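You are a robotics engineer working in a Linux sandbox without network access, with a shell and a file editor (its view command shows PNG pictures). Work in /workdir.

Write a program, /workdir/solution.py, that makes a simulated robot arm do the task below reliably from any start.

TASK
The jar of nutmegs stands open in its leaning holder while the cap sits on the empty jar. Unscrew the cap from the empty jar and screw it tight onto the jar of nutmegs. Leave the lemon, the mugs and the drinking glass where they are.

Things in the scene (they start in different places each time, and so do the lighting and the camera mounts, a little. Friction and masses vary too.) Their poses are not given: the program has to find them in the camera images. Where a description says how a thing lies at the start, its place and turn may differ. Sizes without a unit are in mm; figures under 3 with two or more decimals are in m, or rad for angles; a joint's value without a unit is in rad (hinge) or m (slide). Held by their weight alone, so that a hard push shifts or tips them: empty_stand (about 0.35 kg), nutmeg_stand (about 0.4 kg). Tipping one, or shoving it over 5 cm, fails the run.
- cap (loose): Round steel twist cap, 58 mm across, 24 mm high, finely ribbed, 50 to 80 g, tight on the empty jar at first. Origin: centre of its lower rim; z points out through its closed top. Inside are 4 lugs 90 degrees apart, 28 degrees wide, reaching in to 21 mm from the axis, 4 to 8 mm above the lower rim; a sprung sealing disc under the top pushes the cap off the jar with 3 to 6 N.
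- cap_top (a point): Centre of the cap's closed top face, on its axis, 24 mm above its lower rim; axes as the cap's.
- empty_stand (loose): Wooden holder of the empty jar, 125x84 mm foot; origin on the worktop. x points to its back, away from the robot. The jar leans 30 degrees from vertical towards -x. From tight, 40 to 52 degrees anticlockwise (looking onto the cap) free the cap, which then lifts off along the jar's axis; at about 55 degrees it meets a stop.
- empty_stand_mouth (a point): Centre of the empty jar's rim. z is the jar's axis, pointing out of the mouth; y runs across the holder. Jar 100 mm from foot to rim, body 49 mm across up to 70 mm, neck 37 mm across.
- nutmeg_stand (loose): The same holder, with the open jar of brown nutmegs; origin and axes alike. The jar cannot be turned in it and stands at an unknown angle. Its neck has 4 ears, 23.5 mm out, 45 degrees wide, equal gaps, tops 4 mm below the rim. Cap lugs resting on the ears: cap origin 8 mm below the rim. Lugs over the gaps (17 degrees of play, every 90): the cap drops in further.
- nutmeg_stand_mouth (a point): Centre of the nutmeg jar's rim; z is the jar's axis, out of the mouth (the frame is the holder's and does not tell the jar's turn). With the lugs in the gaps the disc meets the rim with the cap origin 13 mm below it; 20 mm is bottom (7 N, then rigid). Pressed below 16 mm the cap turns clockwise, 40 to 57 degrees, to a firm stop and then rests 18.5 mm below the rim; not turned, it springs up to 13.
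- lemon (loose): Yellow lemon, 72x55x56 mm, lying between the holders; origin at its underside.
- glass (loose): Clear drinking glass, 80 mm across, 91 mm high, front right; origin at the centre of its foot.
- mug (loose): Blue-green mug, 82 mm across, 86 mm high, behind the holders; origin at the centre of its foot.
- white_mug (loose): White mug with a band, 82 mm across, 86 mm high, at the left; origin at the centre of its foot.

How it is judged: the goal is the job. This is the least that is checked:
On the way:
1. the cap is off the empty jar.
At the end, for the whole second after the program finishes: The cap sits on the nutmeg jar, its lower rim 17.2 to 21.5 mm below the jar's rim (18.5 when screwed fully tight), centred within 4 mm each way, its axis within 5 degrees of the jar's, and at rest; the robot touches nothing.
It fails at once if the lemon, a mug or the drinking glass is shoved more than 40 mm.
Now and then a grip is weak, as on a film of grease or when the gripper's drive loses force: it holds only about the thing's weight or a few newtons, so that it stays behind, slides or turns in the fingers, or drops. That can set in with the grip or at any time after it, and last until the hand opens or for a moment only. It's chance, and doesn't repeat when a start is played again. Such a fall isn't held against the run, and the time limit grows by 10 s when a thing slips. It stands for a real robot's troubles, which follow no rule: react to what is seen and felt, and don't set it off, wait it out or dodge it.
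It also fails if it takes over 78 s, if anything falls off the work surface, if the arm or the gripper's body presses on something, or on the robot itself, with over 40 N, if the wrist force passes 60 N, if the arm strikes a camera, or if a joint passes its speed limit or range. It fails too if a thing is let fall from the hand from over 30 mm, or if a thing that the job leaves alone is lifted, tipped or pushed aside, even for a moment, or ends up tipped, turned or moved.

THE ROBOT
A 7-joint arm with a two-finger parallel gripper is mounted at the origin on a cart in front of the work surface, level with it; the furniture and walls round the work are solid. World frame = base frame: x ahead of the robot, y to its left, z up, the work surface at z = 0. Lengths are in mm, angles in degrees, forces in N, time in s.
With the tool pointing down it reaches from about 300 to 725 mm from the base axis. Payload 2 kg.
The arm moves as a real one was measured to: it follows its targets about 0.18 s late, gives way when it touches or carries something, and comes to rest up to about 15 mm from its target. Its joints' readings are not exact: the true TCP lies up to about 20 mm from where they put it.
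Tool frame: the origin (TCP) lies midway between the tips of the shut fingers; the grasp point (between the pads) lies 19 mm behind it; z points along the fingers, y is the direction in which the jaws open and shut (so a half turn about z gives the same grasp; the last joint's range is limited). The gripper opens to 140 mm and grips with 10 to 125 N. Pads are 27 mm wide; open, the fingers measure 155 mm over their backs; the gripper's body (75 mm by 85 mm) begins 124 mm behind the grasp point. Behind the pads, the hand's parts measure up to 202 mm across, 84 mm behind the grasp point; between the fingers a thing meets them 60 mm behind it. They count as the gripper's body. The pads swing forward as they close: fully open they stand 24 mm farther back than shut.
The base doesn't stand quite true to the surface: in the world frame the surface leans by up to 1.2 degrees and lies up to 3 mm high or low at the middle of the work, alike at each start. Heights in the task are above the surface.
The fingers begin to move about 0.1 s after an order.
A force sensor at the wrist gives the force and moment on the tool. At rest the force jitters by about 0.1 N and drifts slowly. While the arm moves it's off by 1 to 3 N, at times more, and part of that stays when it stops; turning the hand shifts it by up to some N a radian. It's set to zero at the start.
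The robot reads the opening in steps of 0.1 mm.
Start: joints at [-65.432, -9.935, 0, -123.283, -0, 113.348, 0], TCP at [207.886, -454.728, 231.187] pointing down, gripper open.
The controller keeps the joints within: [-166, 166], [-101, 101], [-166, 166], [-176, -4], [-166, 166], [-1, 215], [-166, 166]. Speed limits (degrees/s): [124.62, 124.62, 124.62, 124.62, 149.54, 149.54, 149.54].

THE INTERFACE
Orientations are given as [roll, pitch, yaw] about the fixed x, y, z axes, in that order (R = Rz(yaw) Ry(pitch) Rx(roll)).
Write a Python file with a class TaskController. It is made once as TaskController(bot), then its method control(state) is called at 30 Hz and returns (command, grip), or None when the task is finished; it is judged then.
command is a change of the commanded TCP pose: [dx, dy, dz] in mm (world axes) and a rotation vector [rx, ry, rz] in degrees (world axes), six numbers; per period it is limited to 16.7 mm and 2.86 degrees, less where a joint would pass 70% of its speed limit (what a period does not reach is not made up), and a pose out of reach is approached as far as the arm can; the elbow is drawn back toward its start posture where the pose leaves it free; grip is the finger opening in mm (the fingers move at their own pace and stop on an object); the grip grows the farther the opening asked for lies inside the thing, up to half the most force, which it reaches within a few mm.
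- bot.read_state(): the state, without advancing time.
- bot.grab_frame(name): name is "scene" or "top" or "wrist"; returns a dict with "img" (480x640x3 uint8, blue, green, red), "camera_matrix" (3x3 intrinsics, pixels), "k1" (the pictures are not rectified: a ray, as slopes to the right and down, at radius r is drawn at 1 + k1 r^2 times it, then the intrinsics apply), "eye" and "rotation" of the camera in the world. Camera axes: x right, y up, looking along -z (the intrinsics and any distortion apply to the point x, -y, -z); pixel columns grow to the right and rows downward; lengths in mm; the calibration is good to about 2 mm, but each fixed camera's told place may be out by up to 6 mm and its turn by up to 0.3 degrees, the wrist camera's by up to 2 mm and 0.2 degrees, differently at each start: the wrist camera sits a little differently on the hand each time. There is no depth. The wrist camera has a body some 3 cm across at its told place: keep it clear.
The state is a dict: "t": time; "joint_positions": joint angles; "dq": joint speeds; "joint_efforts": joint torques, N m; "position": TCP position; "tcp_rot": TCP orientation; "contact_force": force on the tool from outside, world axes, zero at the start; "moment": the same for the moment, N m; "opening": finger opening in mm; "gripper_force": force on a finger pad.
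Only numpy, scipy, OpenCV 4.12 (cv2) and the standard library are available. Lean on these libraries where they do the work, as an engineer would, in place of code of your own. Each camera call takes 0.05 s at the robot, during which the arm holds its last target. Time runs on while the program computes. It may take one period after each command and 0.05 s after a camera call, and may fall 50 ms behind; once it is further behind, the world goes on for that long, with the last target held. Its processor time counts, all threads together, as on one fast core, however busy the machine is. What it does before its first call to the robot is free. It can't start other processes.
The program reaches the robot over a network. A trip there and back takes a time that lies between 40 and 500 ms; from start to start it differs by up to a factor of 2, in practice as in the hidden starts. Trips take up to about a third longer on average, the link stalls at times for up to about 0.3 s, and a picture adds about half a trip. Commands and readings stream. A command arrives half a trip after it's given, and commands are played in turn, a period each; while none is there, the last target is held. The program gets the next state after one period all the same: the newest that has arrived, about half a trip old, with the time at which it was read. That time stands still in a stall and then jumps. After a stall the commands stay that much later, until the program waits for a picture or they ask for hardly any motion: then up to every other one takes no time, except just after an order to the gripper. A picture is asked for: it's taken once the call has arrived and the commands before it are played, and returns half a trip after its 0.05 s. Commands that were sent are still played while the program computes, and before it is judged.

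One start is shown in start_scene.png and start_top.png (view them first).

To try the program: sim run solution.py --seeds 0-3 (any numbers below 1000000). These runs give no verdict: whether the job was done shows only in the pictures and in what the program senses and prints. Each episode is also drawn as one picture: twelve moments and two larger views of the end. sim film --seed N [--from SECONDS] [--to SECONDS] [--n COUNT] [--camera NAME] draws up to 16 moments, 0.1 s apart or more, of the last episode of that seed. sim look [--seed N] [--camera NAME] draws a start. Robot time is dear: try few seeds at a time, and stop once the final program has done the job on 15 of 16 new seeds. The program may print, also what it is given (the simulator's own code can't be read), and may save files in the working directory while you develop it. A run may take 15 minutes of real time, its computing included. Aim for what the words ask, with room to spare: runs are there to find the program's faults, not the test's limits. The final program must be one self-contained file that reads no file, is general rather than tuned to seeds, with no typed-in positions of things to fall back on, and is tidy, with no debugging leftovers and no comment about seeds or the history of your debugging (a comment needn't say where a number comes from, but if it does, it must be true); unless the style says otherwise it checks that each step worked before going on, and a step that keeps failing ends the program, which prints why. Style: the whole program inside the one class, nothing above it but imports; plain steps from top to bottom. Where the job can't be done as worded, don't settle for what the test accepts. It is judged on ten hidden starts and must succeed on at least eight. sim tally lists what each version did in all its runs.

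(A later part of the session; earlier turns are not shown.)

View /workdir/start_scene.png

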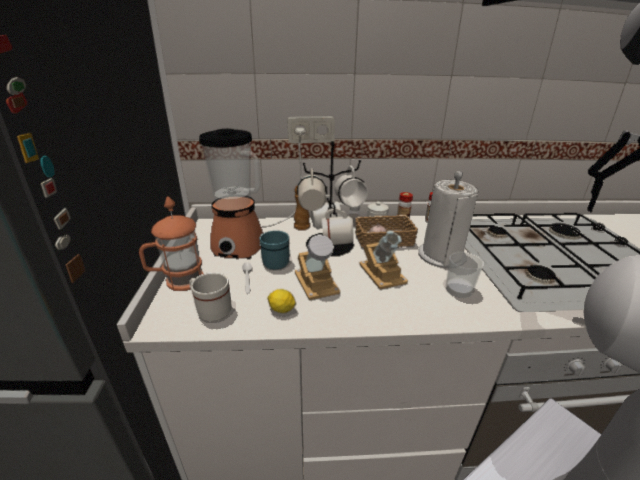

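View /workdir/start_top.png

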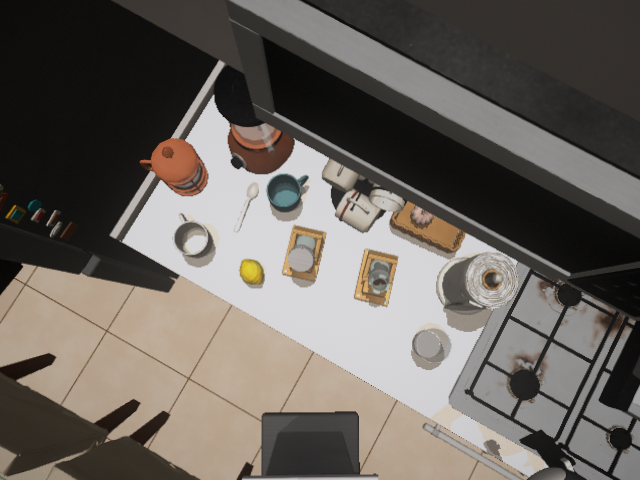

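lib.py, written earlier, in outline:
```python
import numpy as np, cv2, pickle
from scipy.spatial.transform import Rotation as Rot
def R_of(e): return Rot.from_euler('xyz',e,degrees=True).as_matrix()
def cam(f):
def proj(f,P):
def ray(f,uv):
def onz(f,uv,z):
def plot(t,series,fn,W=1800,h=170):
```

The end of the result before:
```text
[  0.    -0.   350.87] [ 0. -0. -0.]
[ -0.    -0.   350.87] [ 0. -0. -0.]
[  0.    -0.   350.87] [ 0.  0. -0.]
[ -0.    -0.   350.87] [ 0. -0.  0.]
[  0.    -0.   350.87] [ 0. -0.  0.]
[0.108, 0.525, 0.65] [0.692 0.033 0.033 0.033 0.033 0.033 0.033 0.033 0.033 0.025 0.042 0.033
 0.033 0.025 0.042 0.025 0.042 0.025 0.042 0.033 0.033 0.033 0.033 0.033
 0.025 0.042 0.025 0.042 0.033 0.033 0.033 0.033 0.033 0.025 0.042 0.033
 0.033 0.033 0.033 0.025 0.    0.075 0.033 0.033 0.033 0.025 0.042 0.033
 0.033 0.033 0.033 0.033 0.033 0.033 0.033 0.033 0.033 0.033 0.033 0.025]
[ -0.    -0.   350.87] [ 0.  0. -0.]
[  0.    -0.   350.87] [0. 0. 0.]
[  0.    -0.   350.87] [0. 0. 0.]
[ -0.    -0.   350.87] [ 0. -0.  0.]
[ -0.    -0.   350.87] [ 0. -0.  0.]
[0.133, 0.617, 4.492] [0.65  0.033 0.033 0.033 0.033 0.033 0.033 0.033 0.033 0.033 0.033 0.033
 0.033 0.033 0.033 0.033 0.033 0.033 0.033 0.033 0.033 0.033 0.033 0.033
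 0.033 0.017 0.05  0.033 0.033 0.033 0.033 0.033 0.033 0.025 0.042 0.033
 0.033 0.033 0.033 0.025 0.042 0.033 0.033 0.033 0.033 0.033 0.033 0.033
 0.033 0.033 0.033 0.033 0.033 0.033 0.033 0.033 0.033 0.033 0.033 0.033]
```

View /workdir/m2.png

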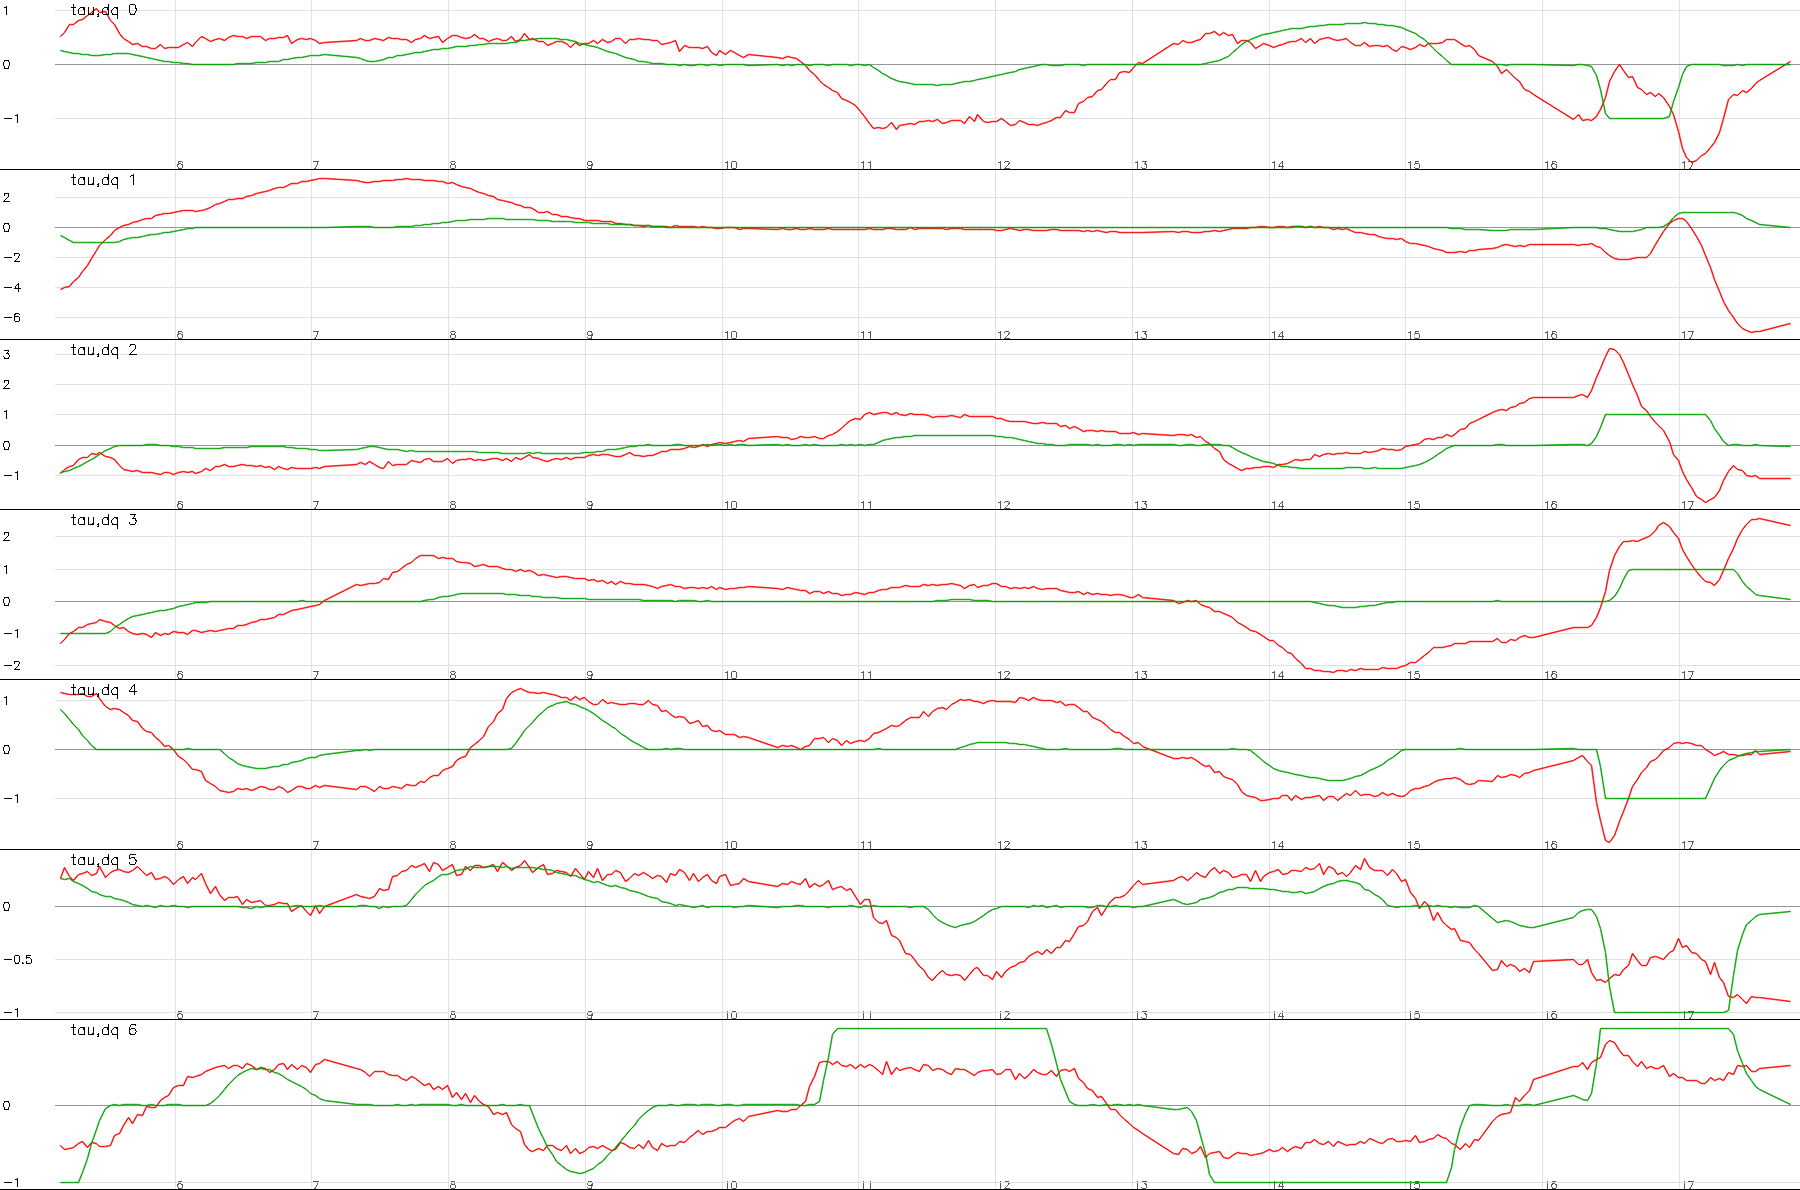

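```bash
cd /workdir; which gcc g++ cc; cat > t5.py <<'E'
from lib import *
from scipy.optimize import least_squares
q0=np.array([-65.432,-9.935,0,-123.283,0,113.348,0])
def ik(log,k,mode,L=350.87,wr=1):
    q=q0.copy();out=[]
    p0,R0=fk(q,350.87); dp=p0-log[0]['cp']; dR=R0@log[0]['cR'].T
    for l in log:
        for it in range(2):
            p,R,J=fk(q,350.87,True);J=J.copy();J[:3]/=1000
            e=np.r_[(l['cp']+dp*mode-p)/1000,Rot.from_matrix((dR if mode else np.eye(3))@l['cR']@R.T).as_rotvec()]
            Jp=np.linalg.pinv(J)
            q=q+np.degrees(Jp@e)+(k*(np.eye(7)-Jp@J)@(q0-q) if it==0 else 0)
        out.append(q)
    return np.array(out)
if __name__=='__main__':
  for fn in ('data/ex_508466.pkl','data/ex_531742.pkl'):
    log,fr=pickle.load(open(fn,'rb'))
    t=np.array([l['t'] for l in log]);Q=np.array([l['joint_positions'] for l in log])
    S=[]
    for k in (0.005,0.01,.02,.04,.08):
        qt=ik(log,k,0);d=qt[:-8]-Q[8:];print(k,d.std(0).round(2));S.append(('k%g'%k,np.clip(d,-5,5)))
    plot(t[8:],S,'m%s.png'%fn[-5],h=220)
E
python3 t5.py
```

View /workdir/m6.png

```text
0.005 [32.34  8.58 32.27  1.64 17.15  2.59 11.95]
0.01 [32.42  8.71 32.33  1.61 17.46  2.53 12.13]
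0.02 [24.78  6.66 25.    1.73 14.73  2.82 10.6 ]
0.04 [23.85  6.71 24.04  1.69 15.07  2.58 10.86]
0.08 [23.31  7.   23.5   1.7  16.01  2.47 11.46]
0.005 [11.3   3.6  12.63  2.37 15.39  2.31 11.38]
0.01 [11.42  3.66 12.75  2.36 15.61  2.31 11.55]
0.02 [11.42  3.7  12.75  2.36 15.75  2.31 11.66]
0.04 [11.4   3.74 12.74  2.36 15.93  2.3  11.81]
0.08 [11.4   3.79 12.75  2.36 16.11  2.28 11.93]
which: no gcc in (/usr/local/sbin:/usr/local/bin:/usr/sbin:/usr/bin:/sbin:/bin)
which: no g++ in (/usr/local/sbin:/usr/local/bin:/usr/sbin:/usr/bin:/sbin:/bin)
which: no cc in (/usr/local/sbin:/usr/local/bin:/usr/sbin:/usr/bin:/sbin:/bin)
```

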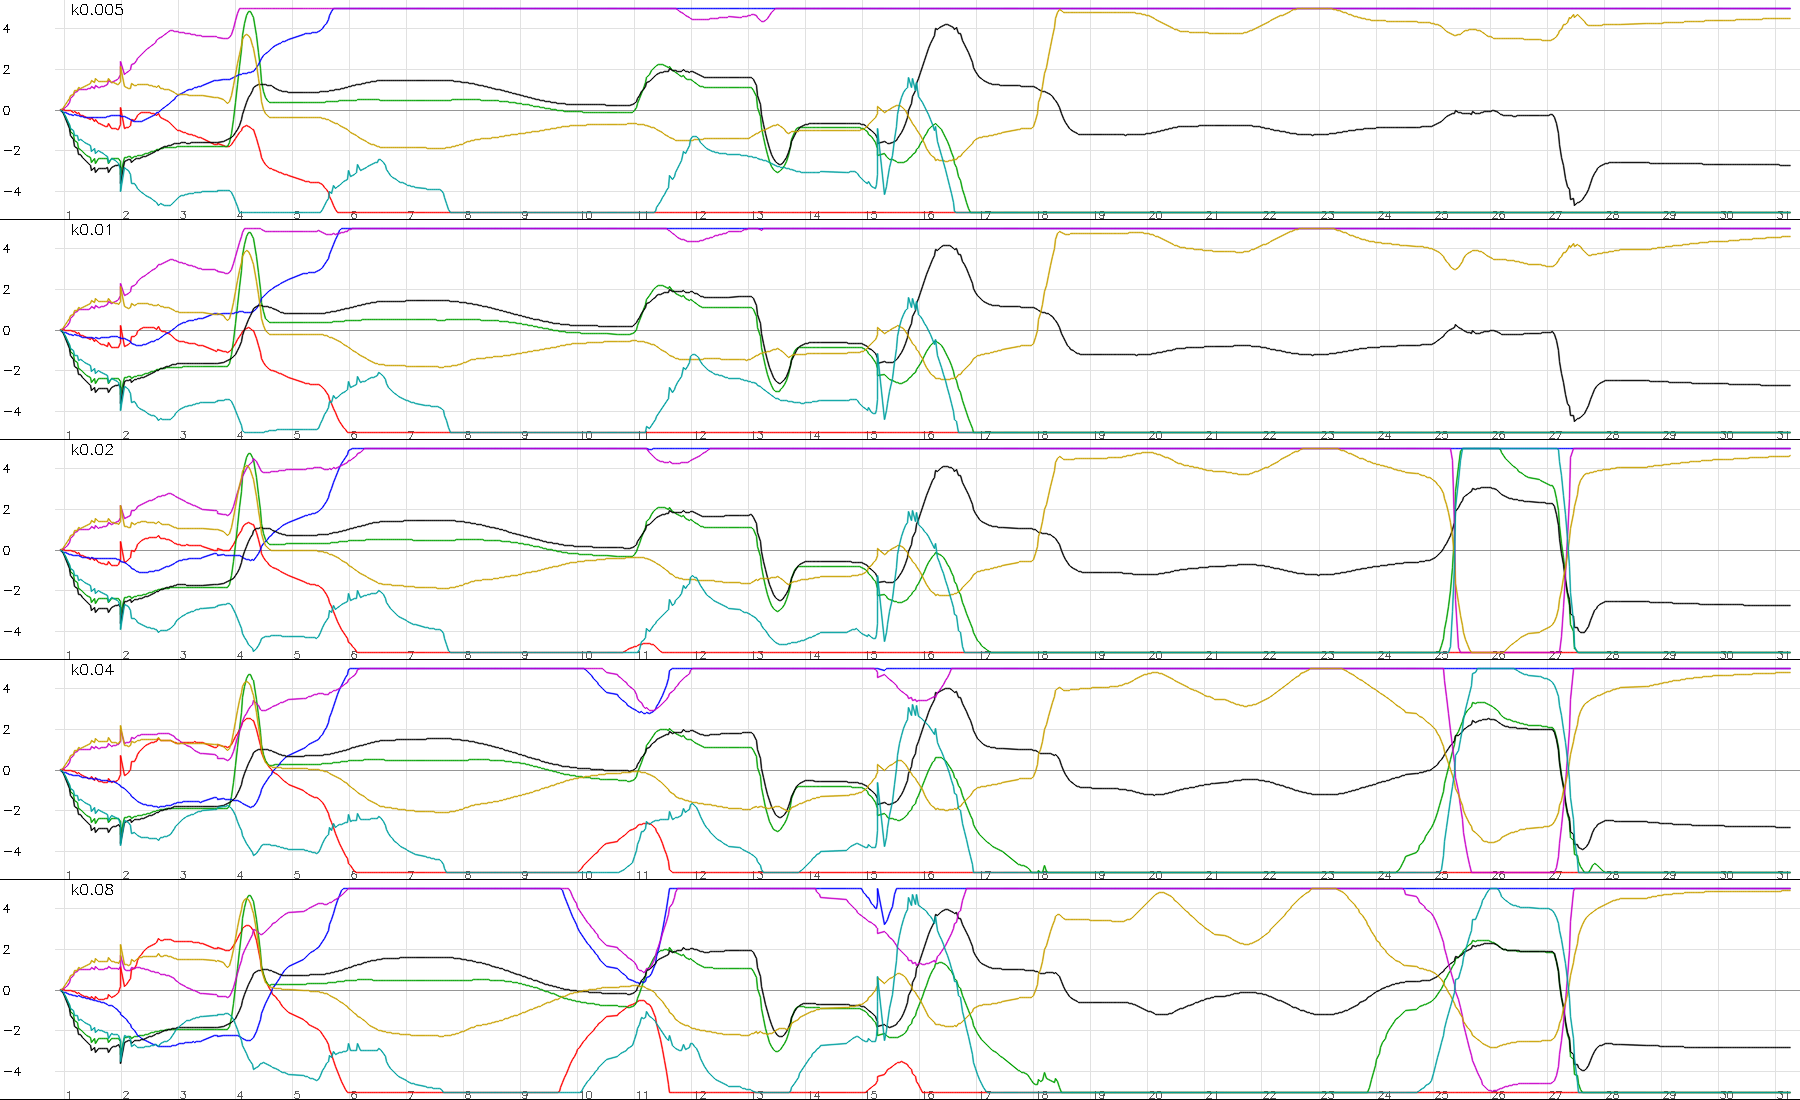

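```bash
cd /workdir; cat > t6.py <<'E'
from lib import *
from scipy.optimize import least_squares
def frames(q):
    T=np.eye(4);o=[]
    for (a,d,al),t in zip(DH,np.radians(q)):
        ca,sa=np.cos(np.radians(al)),np.sin(np.radians(al));c,s=np.cos(t),np.sin(t)
        T=T@np.array([[c,-s,0,a/1e3],[s*ca,c*ca,-sa,-d*sa/1e3],[s*sa,c*sa,ca,d*ca/1e3],[0,0,0,1]]);o.append(T)
    return o
def Y(q):
    F=frames(q);y=np.zeros((7,7,3))
    for i in range(7):
        for j in range(i,7):
            for k in range(3): y[i,j,k]=np.cross(F[i][:3,2],F[j][:3,k])[2]*9.81
    return y.reshape(7,21)
for fn,lo,hi in (('data/ex_508466.pkl',0,999),('data/ex_531742.pkl',0,16)):
    log,fr=pickle.load(open(fn,'rb'))
    log=[l for l in log if l['t']<hi]
    g=lambda k:np.array([l[k] for l in log])
    t=g('t');Q=g('joint_positions');dq=np.radians(g('dq'));tau=g('joint_efforts')
    YY=np.array([Y(q) for q in Q]);J=np.array([fk(q,350.87,True)[2] for q in Q]);J[:,:3]/=1000
    Jf=np.array([fk(q,107,True)[2] for q in Q]);Jf[:,:3]/=1000
    ddq=np.gradient(dq,axis=0)*30
    mv=(abs(dq)>.015)&(abs(ddq)<.25)
    A=np.concatenate([YY,np.eye(7)*np.sign(dq)[:,:,None],np.eye(7)*dq[:,:,None]],2)
    th=np.linalg.lstsq(A[mv],tau[mv],rcond=1e-6)[0];print('fric',th[21:28].round(2),'visc',th[28:].round(2),(A[mv]@th-tau[mv]).std())
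    tr=tau-YY@th[:21]
    for d in (2,3,4,5):
      idx=np.arange(d,len(log))
      E=np.array([np.r_[(log[i-d]['cp']-log[i]['position'])/1000,Rot.from_matrix(log[i-d]['cR']@R_of(log[i]['tcp_rot']).T).as_rotvec()] for i in idx])
      ok=(abs(dq[idx]).max(1)<.3)
      for hyb in (0,1):
        def res(x):
            K=np.diag(np.exp(x[:7]))+hyb*np.einsum('nki,k,nkj->nij',Jf[idx],np.exp(np.repeat(x[14:16],3)),Jf[idx])
            D=np.diag(x[7:14])+hyb*np.einsum('nki,k,nkj->nij',Jf[idx],np.repeat(x[16:18],3),Jf[idx])
            u=tr[idx]+np.einsum('nij,nj->ni',D,dq[idx])+YY[idx]@x[18:39]*.01
            e=np.einsum('nij,nj->ni',J[idx],np.linalg.solve(K,u[...,None])[...,0])
            return np.r_[((E-e-x[39:45]*1e-3)*[1e3,1e3,1e3,200,200,200])[ok].ravel(),x[18:39]*.3]
        r=least_squares(res,np.r_[np.log([60]*7),[8]*7,np.log([400,15]),37,2,np.zeros(27)],loss='soft_l1',max_nfev=40)
        x=r.x;print(d,hyb,round(r.cost),'K',np.exp(x[:7]).round(),'D',x[7:14].round(1),np.exp(x[14:16]).round(),x[16:18].round(1),x[39:].round(1),np.median(abs(r.fun)).round(2))
E
OMP_NUM_THREADS=1 python3 t6.py
```

```text
fric [0.98 1.18 0.58 1.19 0.97 0.46 0.48] visc [-0.75  0.    0.07  0.11  0.04 -0.1   0.02] 0.18970975378979438
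2 0 2475 K [317. 156. 278. 140.  81. 210.  29.] D [54.5 32.  50.5 26.4 13.2 42.6  5.6] [0. 0.] [25.2 10.5] [-3.1  0.4 -7.9  0.1 10.   6.4] 0.78
2 1 840 K [38. 23. 48. 26. 33. 20.  9.] D [6.4 5.2 9.6 6.  5.6 3.1 1.7] [361.  16.] [53.3  3. ] [ 1.2 -2.1  3.5 -3.9 -2.6  3.9] 0.29
3 0 1995 K [405. 173. 373. 140.  81. 184.  31.] D [61.2 32.  58.5 24.6  9.5 32.   5.1] [0. 0.] [-122.6  -42. ] [-3.5  0.4 -8.7  0.8 11.   5.1] 0.67
3 1 324 K [40. 26. 49. 24. 33. 22.  9.] D [6.7 5.8 8.4 6.3 4.3 2.8 1.5] [400.  16.] [45.1  2.5] [ 0.4 -2.   1.7 -3.3 -0.5  3.6] 0.2
4 0 1764 K [587. 190. 537. 141.  79. 186.  34.] D [75.2 31.5 69.4 23.   4.9 28.1  4.5] [0.00000000e+00 1.36789258e+59] [-100.5   46. ] [-3.5  0.2 -8.9  1.2 11.3  4.2] 0.66
4 1 231 K [41. 31. 46. 23. 34. 28. 10.] D [6.7 6.3 5.4 6.6 2.8 2.9 1.5] [451.  15.] [36.4  1.9] [-0.5 -2.  -0.6 -2.9  1.8  3.2] 0.19
5 0 1720 K [929. 202. 813. 143.  76. 204.  36.] D [95.3 30.6 80.9 21.6  1.2 27.6  3.7] [0.00000000e+000 5.53957694e+249] [ -15.3 -443.4] [-3.4  0.1 -8.9  1.7 11.2  3.3] 0.71
5 1 460 K [41. 36. 44. 21. 35. 33. 10.] D [6.6 6.7 3.3 7.  1.9 2.9 1.5] [493.  15.] [25.5  1.2] [-1.3 -1.9 -2.5 -1.8  4.2  2.4] 0.26
fric [0.89 1.19 0.68 1.2  1.01 0.46 0.53] visc [-0.99 -0.8   0.94  0.49 -0.32 -0.06 -0.05] 0.10939408680546725
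2 0 1137 K [212.  70. 196.  76.  50.  68.  21.] D [45.3 20.1 38.2 22.2  9.7 16.1  4.9] [0. 0.] [  59.1 1261.1] [  2.8  -3.2  -1.  -25.9  -3.5  22.1] 0.73
2 1 652 K [62. 24. 37. 23. 39. 40. 14.] D [13.8  6.5  8.8  7.7  6.4  7.2  2.8] [419.   8.] [76.4  2.2] [  9.8  -4.3  10.8  -8.7 -11.7  10.8] 0.42
3 0 942 K [260.  72. 230.  76.  58.  66.  23.] D [49.8 19.2 39.2 20.8 10.3 14.2  4.8] [1.35223289e+038 1.86847951e+163] [ -2. 229.] [  1.2  -2.5  -2.1 -19.8  -2.   17.9] 0.65
3 1 398 K [45. 29. 37. 29. 37. 31. 11.] D [9.  7.3 7.  8.4 5.8 4.6 2.2] [335.  13.] [53.2  3.2] [ 4.6 -3.4  3.8 -6.1 -2.8  6.6] 0.32
4 0 803 K [340.  75. 282.  78.  67.  63.  25.] D [56.9 18.5 40.4 19.8 10.7 12.1  4.6] [3.75239368e+049 6.75038290e+105] [ 239.4 -204. ] [ -0.1  -1.9  -3.  -14.8  -0.8  14.6] 0.6
4 1 201 K [43. 29. 41. 29. 37. 27. 10.] D [7.3 6.9 6.6 7.7 5.4 3.6 1.8] [345.  15.] [47.2  3.1] [ 2.3 -2.6  2.8 -4.2 -2.9  4.9] 0.23
5 0 736 K [504.  81. 389.  85.  74.  58.  26.] D [70.1 18.4 43.9 19.9 10.6 10.1  4.2] [5.89033209e+78 0.00000000e+00] [  21.7 -224.1] [ -1.   -1.4  -3.7 -11.2   0.4  12.7] 0.55
5 1 83 K [44. 30. 48. 28. 38. 25. 10.] D [6.3 6.6 6.8 7.1 5.  3.  1.7] [370.  16.] [41.6  2.6] [ 1.  -2.1  3.  -3.5 -4.6  4.1] 0.16
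/workdir/t6.py:33: RuntimeWarning: overflow encountered in exp
  K=np.diag(np.exp(x[:7]))+hyb*np.einsum('nki,k,nkj->nij',Jf[idx],np.exp(np.repeat(x[14:16],3)),Jf[idx])
/workdir/t6.py:33: RuntimeWarning: invalid value encountered in multiply
  K=np.diag(np.exp(x[:7]))+hyb*np.einsum('nki,k,nkj->nij',Jf[idx],np.exp(np.repeat(x[14:16],3)),Jf[idx])
```

```bash
cd /workdir; cat > arm.py <<'E'
from lib import *
q0=np.array([-65.432,-9.935,0,-123.283,0,113.348,0])
KQ=np.array([40,30,50,25,35,25,10.]);DQ=np.array([4,6,5,5,3,2,1.]);KX=np.repeat([400,15.],3);DX=np.repeat([37,2.],3)
FR=np.array([.9,1.2,.65,1.2,1,.46,.5])
MS=[4.97,.65,3.23,3.59,1.23,1.67,2.2];CM=[(0,0,-.05),(0,-.03,0),(.03,.04,-.07),(-.05,.1,.03),(-.01,.04,-.04),(.06,-.01,-.01),(0,0,.14)]
def mass(q):
    T=np.eye(4);Z=[];O=[];M=np.eye(7)*.1
    for i,((a,d,al),t) in enumerate(zip(DH,np.radians(q))):
        ca,sa=np.cos(np.radians(al)),np.sin(np.radians(al));c,s=np.cos(t),np.sin(t)
        T=T@np.array([[c,-s,0,a/1e3],[s*ca,c*ca,-sa,-d*sa/1e3],[s*sa,c*sa,ca,d*ca/1e3],[0,0,0,1]]);Z.append(T[:3,2]);O.append(T[:3,3])
        z=np.array(Z);J=np.cross(z,T[:3,3]+T[:3,:3]@CM[i]-np.array(O));M[:i+1,:i+1]+=MS[i]*(J@J.T+.004*z@z.T)
    return M
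def jac(q,L=350.87):
    p,R,J=fk(q,L,True);J[:3]/=1000;return p,R,J
def ikstep(q,cp,cR,k,post):
    for it in range(2):
        p,R,J=jac(q);e=np.r_[(cp-p)/1000,Rot.from_matrix(cR@R.T).as_rotvec()];Jp=np.linalg.pinv(J)
        q=q+np.degrees(Jp@e)+(k*(np.eye(7)-Jp@J)@(post*(q0-q)) if it==0 else 0)
    return q
class Arm:
    def __init__(s,q,delay=4,fs=1,post=None,k=.03):
        s.q=np.array(q,float);s.qt=s.q.copy();s.v=np.zeros(7);s.cp,s.cR=fk(q,350.87);s.buf=[np.zeros(6)]*delay;s.f=np.zeros(7);s.fs=fs;s.k=k
        s.post=np.array([0,0,1,0,0,0,0]) if post is None else post
    def step(s,c):
        s.buf.append(c);c=s.buf.pop(0);s.cp=s.cp+c[:3];s.cR=Rot.from_rotvec(c[3:],degrees=True).as_matrix()@s.cR
        qt=ikstep(s.qt,s.cp,s.cR,s.k,s.post);Jf=jac(s.q,107)[2];K=np.diag(KQ)+Jf.T*KX@Jf;D=np.diag(DQ)+Jf.T*DX@Jf;M=mass(s.q);h=1/120
        A=np.linalg.inv(M+h*D)
        for n in range(4):
            v=A@(M@s.v+h*(K@np.radians(s.qt+(qt-s.qt)*(n+1)/4-s.q)+s.f))
            for it in range(6):
                for i in range(7):
                    f=min(max(s.f[i]-v[i]/(h*A[i,i]),-FR[i]*s.fs),FR[i]*s.fs);v+=h*A[:,i]*(f-s.f[i]);s.f[i]=f
            s.v=v;s.q=s.q+np.degrees(v)*h
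        s.qt=qt
        return fk(s.q,350.87)
if __name__=='__main__':
  for fn in ('data/ex_508466.pkl','data/ex_531742.pkl'):
    log,fr=pickle.load(open(fn,'rb'));log=log[:(900 if '508' in fn else 440)];Q=np.array([l['joint_positions'] for l in log])
    for post in ([0,0,1,0,0,0,0],[0,1,1,1,1,1,0],[0,1,1,1,1,1,1],[1,1,1,1,1,1,0],[0,1,1,1,0,0,0]):
        for k in (.01,.03,.1):
            q=q0.copy();o=[]
            for l in log: q=ikstep(q,l['cp'],l['cR'],k,np.array(post));o.append(q)
            print(post,k,(np.array(o)[:-9]-Q[9:]).std(0).round(1))
E
export OMP_NUM_THREADS=1; python3 arm.py
```

```text
[0, 0, 1, 0, 0, 0, 0] 0.01 [17.2  3.2 17.2  1.4  6.3  2.   4.5]
[0, 0, 1, 0, 0, 0, 0] 0.03 [5.4 1.1 5.6 1.2 3.8 0.8 3.1]
[0, 0, 1, 0, 0, 0, 0] 0.1 [12.6  1.7 12.7  1.3  6.3  1.   5. ]
[0, 1, 1, 1, 1, 1, 0] 0.01 [9.3 1.2 9.3 1.3 2.1 0.9 2. ]
[0, 1, 1, 1, 1, 1, 0] 0.03 [2.9 1.3 2.8 1.2 1.7 0.7 1.9]
[0, 1, 1, 1, 1, 1, 0] 0.1 [9.3 1.9 9.2 1.3 4.6 1.2 3.9]
[0, 1, 1, 1, 1, 1, 1] 0.01 [11.   1.6 11.4  1.3  5.7  0.9  4.3]
[0, 1, 1, 1, 1, 1, 1] 0.03 [7.8 2.  8.5 1.3 7.6 1.2 5.4]
[0, 1, 1, 1, 1, 1, 1] 0.1 [ 9.4  2.3 10.   1.4  9.1  1.4  6.2]
[1, 1, 1, 1, 1, 1, 0] 0.01 [19.6  6.  19.8  1.7 12.2  3.2  8.5]
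[1, 1, 1, 1, 1, 1, 0] 0.03 [9.8 2.1 9.9 1.6 7.1 2.4 5.1]
[1, 1, 1, 1, 1, 1, 0] 0.1 [11.2  2.  11.3  1.6  8.1  2.4  6. ]
[0, 1, 1, 1, 0, 0, 0] 0.01 [16.6  3.1 16.6  1.4  6.1  2.1  4.3]
[0, 1, 1, 1, 0, 0, 0] 0.03 [6.5 1.1 6.7 1.3 4.6 0.8 3.6]
[0, 1, 1, 1, 0, 0, 0] 0.1 [13.7  1.8 13.8  1.3  7.1  1.   5.6]
[0, 0, 1, 0, 0, 0, 0] 0.01 [3.8 1.4 3.8 1.5 1.3 1.1 1.7]
[0, 0, 1, 0, 0, 0, 0] 0.03 [3.2 1.4 3.2 1.5 1.  1.  1.6]
[0, 0, 1, 0, 0, 0, 0] 0.1 [4.5 1.4 4.5 1.5 1.5 1.1 1.8]
[0, 1, 1, 1, 1, 1, 0] 0.01 [1.6 1.4 1.6 1.4 1.1 0.8 1.7]
[0, 1, 1, 1, 1, 1, 0] 0.03 [1.1 1.4 1.1 1.4 1.3 0.7 1.9]
[0, 1, 1, 1, 1, 1, 0] 0.1 [3.3 1.4 3.3 1.4 2.  0.9 2.1]
[0, 1, 1, 1, 1, 1, 1] 0.01 [3.5 1.4 3.7 1.4 2.7 0.5 2.6]
[0, 1, 1, 1, 1, 1, 1] 0.03 [7.3 1.5 7.8 1.3 5.6 0.7 4.6]
[0, 1, 1, 1, 1, 1, 1] 0.1 [9.1 2.1 9.9 1.4 8.5 1.1 6.6]
[1, 1, 1, 1, 1, 1, 0] 0.01 [10.3  1.3 10.4  1.6  3.4  1.9  2.6]
[1, 1, 1, 1, 1, 1, 0] 0.03 [10.4  1.3 10.5  1.6  3.6  1.9  2.7]
[1, 1, 1, 1, 1, 1, 0] 0.1 [10.2  1.3 10.3  1.6  3.6  1.9  2.8]
[0, 1, 1, 1, 0, 0, 0] 0.01 [4.1 1.4 4.1 1.5 1.4 1.1 1.7]
[0, 1, 1, 1, 0, 0, 0] 0.03 [3.6 1.4 3.6 1.5 1.2 1.  1.6]
[0, 1, 1, 1, 0, 0, 0] 0.1 [4.8 1.4 4.8 1.5 1.6 1.1 1.7]
```

```bash
cd /workdir; cat > t7.py <<'E'
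from arm import *
import sys
from multiprocessing import Pool
def rv(A,B): return Rot.from_matrix(A@B.T).as_rotvec()
def trial(a):
    (ki,kp,ff,kf,eps,al),(x,y,yaw,delay,fs)=a
    M=R_of([0,-30,yaw]);T=M@np.diag([1,-1,-1.]);mouth=np.array([x,y,127.])
    q=np.array([0,-20,0,-150,0,160,0.]);p,R=fk(q,350.87);p1=mouth+M@[50,40,90]
    for u in np.linspace(0,1,150): 
        u=min(1,u*2);q=ikstep(q,p+(p1-p)*u,Rot.from_rotvec(u*rv(T,R)).as_matrix()@R,.05,np.array([0,1,1,1,1,1,0]))
    A=Arm(q,delay,fs,np.array([0,1,1,1,1,1,0]),.022)
    W=[([50,40,90],0,0),([50,0,40],0,.8),([50,0,40],0,1),([0,0,25],0,1.2),([0,0,25],0,1.),([0,0,-5],0,1.8),([0,0,-5],0,.5),([0,0,-5],60,2.5),([0,0,-5],60,.5)]
    ref=[]
    for (a0,s0,_),(a1,s1,d) in zip(W,W[1:]):
        for u in np.linspace(0,1,int(d*30)):
            u=u*u*(3-2*u);ref.append((mouth+M@(np.array(a0)*(1-u)+np.array(a1)*u),T@R_of([0,0,s0+(s1-s0)*u])))
    p,R=fk(q,350.87);cp,cR=p,R;b=np.zeros(6);E=[];ex=np.zeros(6);hist=[np.zeros(6)]*4;pp,pR=p,R;sg=np.zeros(7)
    for rp,rR in ref:
        v=np.r_[(rp-pp)/1e3,rv(rR,pR)];pp,pR=rp,rR
        hist.append(v);ex+=hist.pop(0);ex*=.82   # lag still outstanding
        e=np.r_[(rp-p)/1e3,rv(rR,R)]-ex-np.sum(hist,0)
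        J=jac(A.q)[2];Jf=jac(A.q,107)[2];K=np.diag(KQ)+Jf.T*KX@Jf;Jp=np.linalg.pinv(J)
        want=Jp@(v*30+kf*e)
        sg+=al*(np.tanh(want/np.radians(eps))-sg)
        u=np.linalg.lstsq((K@Jp)/FR[:,None],sg*ff,rcond=None)[0]
        b+=ki/30*np.clip(e,-np.repeat([.005,.02],3),np.repeat([.005,.02],3))
        o=b+kp*e+u
        np_,nR=rp+o[:3]*1e3,Rot.from_rotvec(o[3:]).as_matrix()@rR
        p,R=A.step(np.r_[np_-cp,np.degrees(rv(nR,cR))]);cp,cR=np_,nR
        E.append(np.r_[e[:3]@M*1e3,np.degrees(e[3:]@M)])
    return np.array(E)
C=[(506,-231,-6,3,1),(640,40,-24,4,1.15),(565,170,-3,5,.9),(575,-95,12,4,1)]
if __name__=='__main__':
    P=eval(sys.argv[1]);S=[]
    with Pool(4) as pool:
      for p in P:
        E=np.array(pool.map(trial,[(p,c) for c in C]));l=np.hypot(E[...,0],E[...,1]);r=np.hypot(E[...,3],E[...,4])
        print(p,'hover',l[:,119].round(1),'appr',l[:,140:175].max(1).round(1),'turn',l[:,175:].max(1).round(1),'tilt',r[:,140:].max(1).round(1))
        S.append((str(p),np.clip(E[0,:,:3],-5,5)))
    plot(np.arange(len(E[0]))/30,S[:8],'m.png')
E
export OMP_NUM_THREADS=1; python3 t7.py "[(1.5,0,0,0,1,1),(2.5,0,0,0,1,1),(2.5,.5,0,0,1,1),(3.5,.7,0,0,1,1),(1.5,0,.8,0,1,.5),(1.5,0,.8,2,1,.5),(1,0,.8,3,1,.5),(1,0,.7,3,.4,.5),(1,.3,.6,3,.4,.5),(2,.3,.6,3,.4,.5),(2,.3,.6,3,1,.5),(.5,0,.9,3,.4,.5)]"
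```

View /workdir/m.png

```text
(1.5, 0, 0, 0, 1, 1) hover [2.2 1.5 0.7 3. ] appr [ 9.1 12.3  8.  10. ] turn [ 5.7 12.1  4.7  8.4] tilt [1.  0.4 0.6 0.6]
(2.5, 0, 0, 0, 1, 1) hover [1.7 0.2 1.8 1.2] appr [8.5 9.4 2.1 9.1] turn [2.9 2.1 3.2 3.8] tilt [0.8 0.4 0.5 0.5]
(2.5, 0.5, 0, 0, 1, 1) hover [0.2 0.6 0.6 0.8] appr [7.4 8.7 7.8 8.4] turn [1.9 2.2 1.9 2.2] tilt [0.7 0.4 0.5 0.6]
(3.5, 0.7, 0, 0, 1, 1) hover [0.5 1.  1.8 0.6] appr [7.2 6.5 6.6 6.3] turn [2.8 2.1 2.2 3.1] tilt [0.7 0.3 0.3 0.3]
(1.5, 0, 0.8, 0, 1, 0.5) hover [2.6 0.2 2.8 1.6] appr [6.7 5.2 4.6 4.5] turn [3.3 3.9 2.1 4. ] tilt [0.8 0.4 0.6 0.6]
(1.5, 0, 0.8, 2, 1, 0.5) hover [2.  0.8 1.9 0.9] appr [4.6 5.5 3.7 2.7] turn [2.3 3.2 1.9 2.7] tilt [0.6 0.4 0.5 0.5]
(1, 0, 0.8, 3, 1, 0.5) hover [1.7 0.9 1.8 1. ] appr [3.7 5.3 2.1 3.1] turn [2.2 4.2 1.7 2.9] tilt [0.5 0.4 0.4 0.4]
(1, 0, 0.7, 3, 0.4, 0.5) hover [1.5 1.1 1.7 1.6] appr [3.9 6.  1.9 4.2] turn [1.7 4.6 1.2 2.2] tilt [0.4 0.3 0.4 0.4]
(1, 0.3, 0.6, 3, 0.4, 0.5) hover [1.2 1.2 0.5 1. ] appr [3.9 5.8 3.3 4.5] turn [2.  3.6 1.6 2.2] tilt [0.4 0.3 0.4 0.4]
(2, 0.3, 0.6, 3, 0.4, 0.5) hover [0.3 1.6 1.1 1. ] appr [4.2 6.3 1.7 5.5] turn [2.1 1.4 1.3 1.8] tilt [0.4 0.3 0.4 0.4]
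(2, 0.3, 0.6, 3, 1, 0.5) hover [0.8 1.8 1.3 1. ] appr [4.9 6.9 2.3 5.9] turn [2.2 2.2 1.6 2.3] tilt [0.5 0.4 0.5 0.5]
(0.5, 0, 0.9, 3, 0.4, 0.5) hover [1.2 1.1 1.3 0.9] appr [2.1 3.4 0.9 2.2] turn [2.  2.6 1.1 2.1] tilt [0.3 0.2 0.2 0.2]
```

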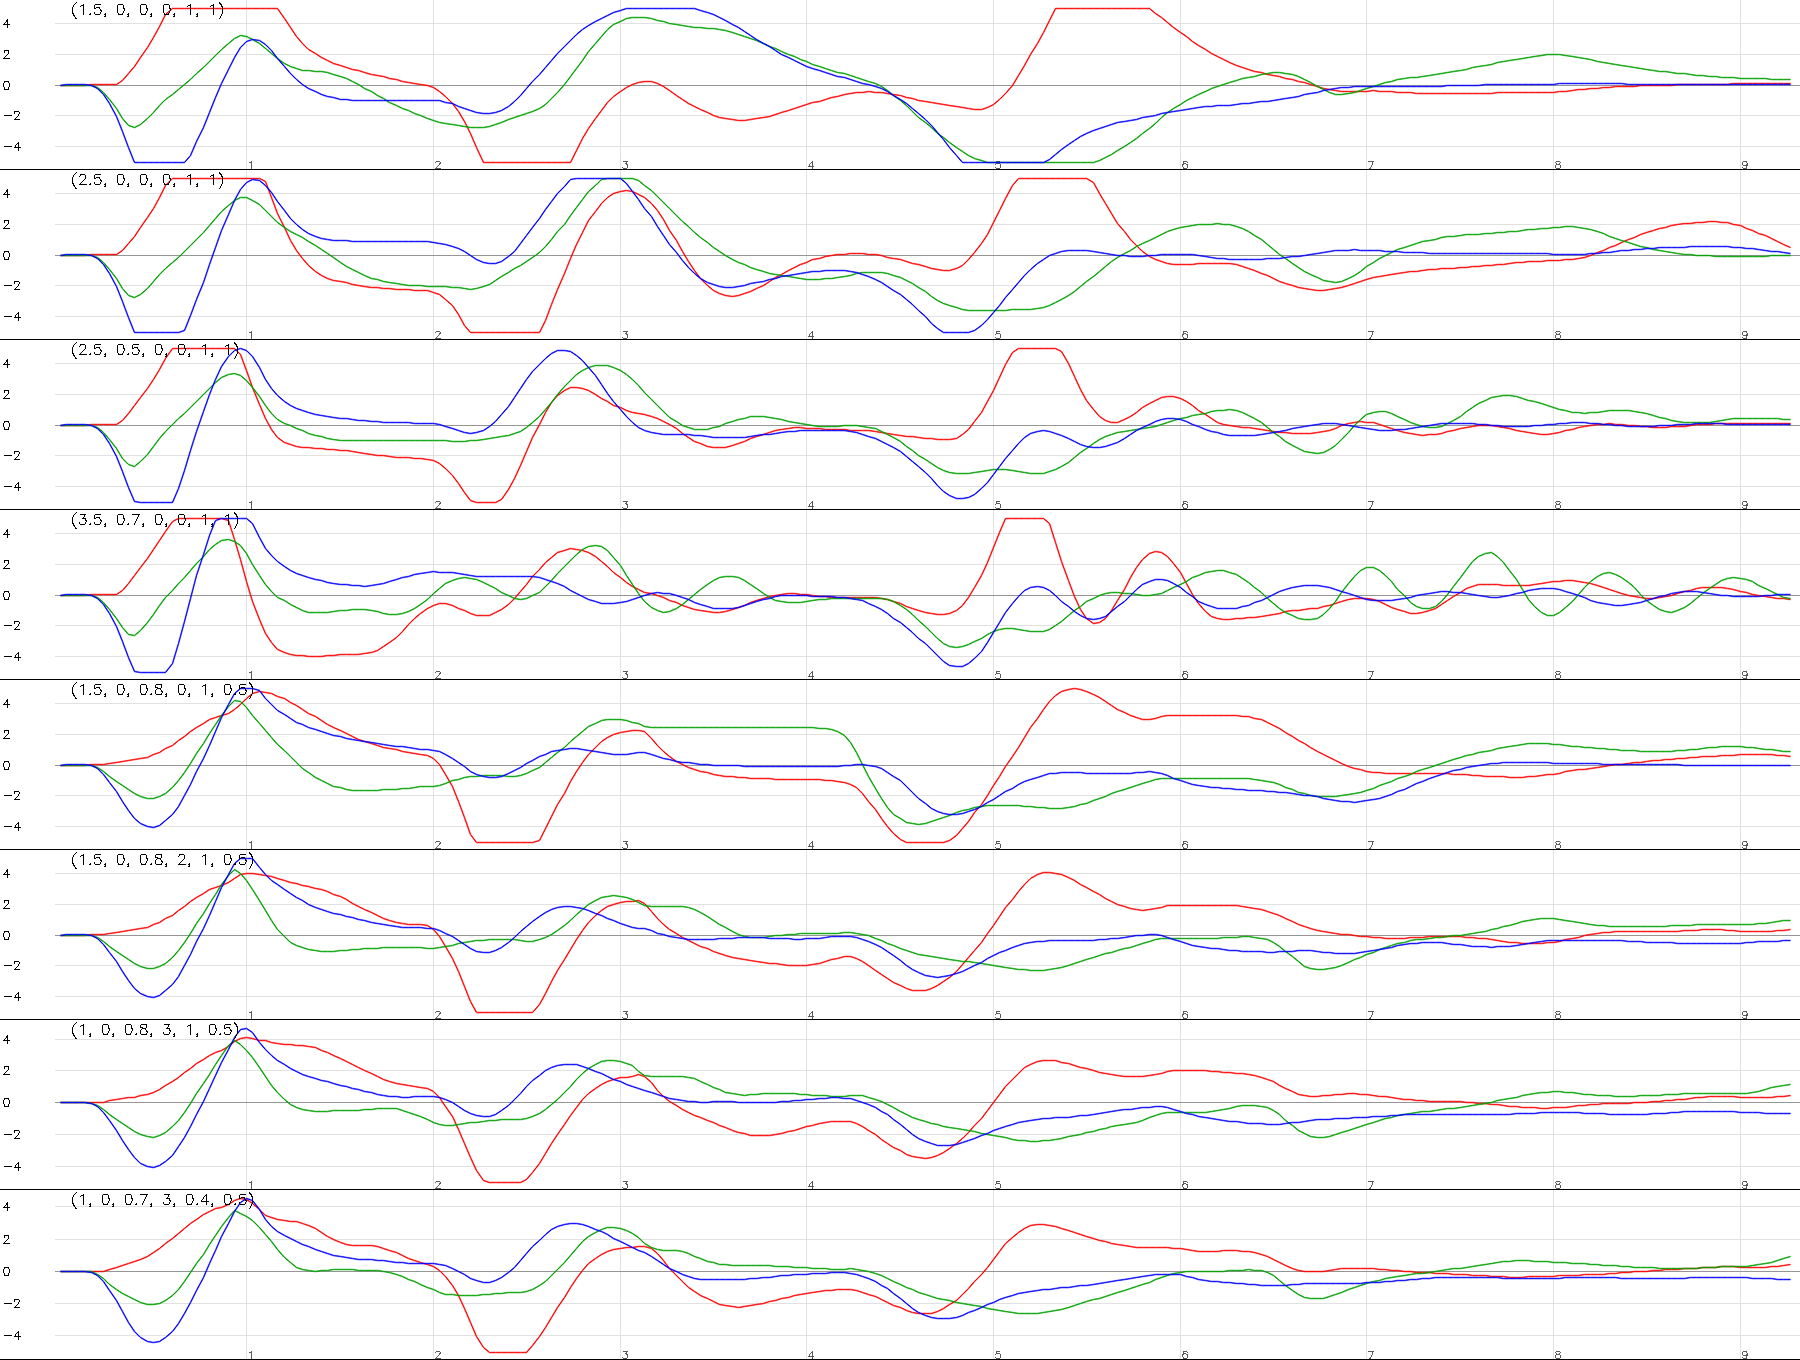

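```bash
cd /workdir; python3 - <<'E'
s=open('t7.py').read()
s=s.replace("(ki,kp,ff,kf,eps,al),","(ki,kp,ff,kf,eps,al,mode,nul,df),")
s=s.replace("ex*=.82 ","ex*=(.82,.45)[df] ")
s=s.replace("want=Jp@(v*30+kf*e)","want=Jp@(v*30+kf*e)+nul*.66*(np.eye(7)-Jp@J)@(np.array([0,1,1,1,1,1,0])*np.radians(q0-A.q));D=np.diag(DQ)+Jf.T*DX@Jf")
s=s.replace("        b+=ki","        if mode: u=J@np.linalg.solve(K,FR*sg*ff)\n        u=u+df*J@np.linalg.solve(K,D@Jp@v*30)\n        b+=ki")
s=s.replace("l[:,140:175]","l[:,155:175]").replace("print(p,","print(p,'rms',np.sqrt((l[:,110:]**2).mean()).round(2),")
open('t7.py','w').write(s)
E
export OMP_NUM_THREADS=1; python3 t7.py "[(1,.3,.9,3,.4,.5,m,n,d) for d in (1,0) for m in (0,1) for n in (0,1)]+[(ki,kp,ff,kf,eps,.5,1,1,1) for ki,kp in ((.5,.2),(1.5,.4)) for ff in (.8,1) for kf,eps in ((2,.2),(2,.5),(4,.5))]"
```

```text
(1, 0.3, 0.9, 3, 0.4, 0.5, 0, 0, 1) rms 0.79 hover [1.  1.3 0.6 1.4] appr [0.6 0.6 1.1 1.9] turn [0.7 1.  1.6 1. ] tilt [0.2 0.2 0.1 0.2]
(1, 0.3, 0.9, 3, 0.4, 0.5, 0, 1, 1) rms 0.73 hover [1.2 1.3 0.6 0.5] appr [0.7 0.6 0.5 1.4] turn [0.6 0.9 1.3 1.5] tilt [0.2 0.2 0.2 0.2]
(1, 0.3, 0.9, 3, 0.4, 0.5, 1, 0, 1) rms 0.74 hover [1.1 1.2 0.7 0.7] appr [0.5 0.6 1.2 1.6] turn [0.6 1.1 1.4 1.1] tilt [0.2 0.2 0.1 0.2]
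(1, 0.3, 0.9, 3, 0.4, 0.5, 1, 1, 1) rms 0.74 hover [1.  1.2 0.7 1.5] appr [0.6 0.9 0.5 1.2] turn [0.8 0.8 1.1 1.4] tilt [0.2 0.2 0.1 0.3]
(1, 0.3, 0.9, 3, 0.4, 0.5, 0, 0, 0) rms 1.1 hover [0.7 1.3 0.6 0.8] appr [1.  3.5 1.  1.9] turn [2.3 1.8 0.8 1.7] tilt [0.2 0.2 0.2 0.2]
(1, 0.3, 0.9, 3, 0.4, 0.5, 0, 1, 0) rms 1.07 hover [1.1 1.3 0.5 0.3] appr [0.8 3.5 0.4 1. ] turn [1.5 1.8 2.  2.8] tilt [0.3 0.2 0.2 0.4]
(1, 0.3, 0.9, 3, 0.4, 0.5, 1, 0, 0) rms 1.03 hover [0.7 1.3 0.6 0.9] appr [0.9 3.5 1.  2. ] turn [1.1 1.8 0.8 1.3] tilt [0.2 0.2 0.2 0.2]
(1, 0.3, 0.9, 3, 0.4, 0.5, 1, 1, 0) rms 1.09 hover [0.7 1.2 0.5 0.8] appr [1.  3.5 0.4 1.7] turn [1.  1.9 1.3 2.3] tilt [0.3 0.2 0.2 0.3]
(0.5, 0.2, 0.8, 2, 0.2, 0.5, 1, 1, 1) rms 1.12 hover [1.5 0.7 0.7 2.6] appr [1.  2.7 0.6 1.4] turn [1.4 1.9 1.4 1.5] tilt [0.2 0.2 0.1 0.2]
(0.5, 0.2, 0.8, 2, 0.5, 0.5, 1, 1, 1) rms 1.24 hover [1.6 1.  1.5 2.9] appr [1.1 2.5 0.5 1. ] turn [0.7 1.9 1.1 1.8] tilt [0.3 0.2 0.1 0.3]
(0.5, 0.2, 0.8, 4, 0.5, 0.5, 1, 1, 1) rms 1.15 hover [1.5 1.  0.8 2.8] appr [0.9 2.6 0.6 1.1] turn [0.8 1.9 1.2 1.7] tilt [0.2 0.2 0.1 0.2]
(0.5, 0.2, 1, 2, 0.2, 0.5, 1, 1, 1) rms 0.91 hover [0.9 1.4 0.7 1.2] appr [0.7 1.1 1.1 1.3] turn [2.4 0.7 2.  1.5] tilt [0.1 0.1 0.1 0.2]
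(0.5, 0.2, 1, 2, 0.5, 0.5, 1, 1, 1) rms 0.81 hover [1.1 1.7 0.9 1.5] appr [0.7 0.6 0.8 1.2] turn [0.7 1.2 1.4 1.3] tilt [0.1 0.2 0.1 0.2]
(0.5, 0.2, 1, 4, 0.5, 0.5, 1, 1, 1) rms 0.78 hover [0.8 1.5 0.7 1. ] appr [0.6 0.7 0.9 1.4] turn [1.7 1.  1.3 1.5] tilt [0.1 0.1 0.1 0.2]
(1.5, 0.4, 0.8, 2, 0.2, 0.5, 1, 1, 1) rms 0.82 hover [0.6 1.1 0.5 1.8] appr [0.5 1.4 0.6 2. ] turn [1.3 0.6 1.3 1.6] tilt [0.3 0.2 0.1 0.3]
(1.5, 0.4, 0.8, 2, 0.5, 0.5, 1, 1, 1) rms 0.92 hover [0.8 1.2 0.8 2.2] appr [0.5 0.9 0.5 1.6] turn [0.6 0.9 1.3 1.8] tilt [0.3 0.2 0.2 0.4]
(1.5, 0.4, 0.8, 4, 0.5, 0.5, 1, 1, 1) rms 0.79 hover [0.6 1.2 0.5 1.3] appr [0.4 1.1 0.6 1.7] turn [0.9 0.8 1.3 1.6] tilt [0.3 0.2 0.2 0.3]
(1.5, 0.4, 1, 2, 0.2, 0.5, 1, 1, 1) rms 0.8 hover [0.6 0.6 0.5 1.1] appr [0.3 0.9 1.1 1.5] turn [1.8 0.6 1.5 1.5] tilt [0.1 0.1 0.2 0.1]
(1.5, 0.4, 1, 2, 0.5, 0.5, 1, 1, 1) rms 0.87 hover [0.5 1.3 1.  1.8] appr [0.8 1.1 0.6 1.9] turn [0.9 1.  1.3 1.5] tilt [0.1 0.1 0.2 0.3]
(1.5, 0.4, 1, 4, 0.5, 0.5, 1, 1, 1) rms 0.78 hover [0.8 0.8 0.4 0.6] appr [0.9 1.1 1.2 1.6] turn [0.9 0.9 1.5 1.4] tilt [0.2 0.1 0.2 0.3]
```

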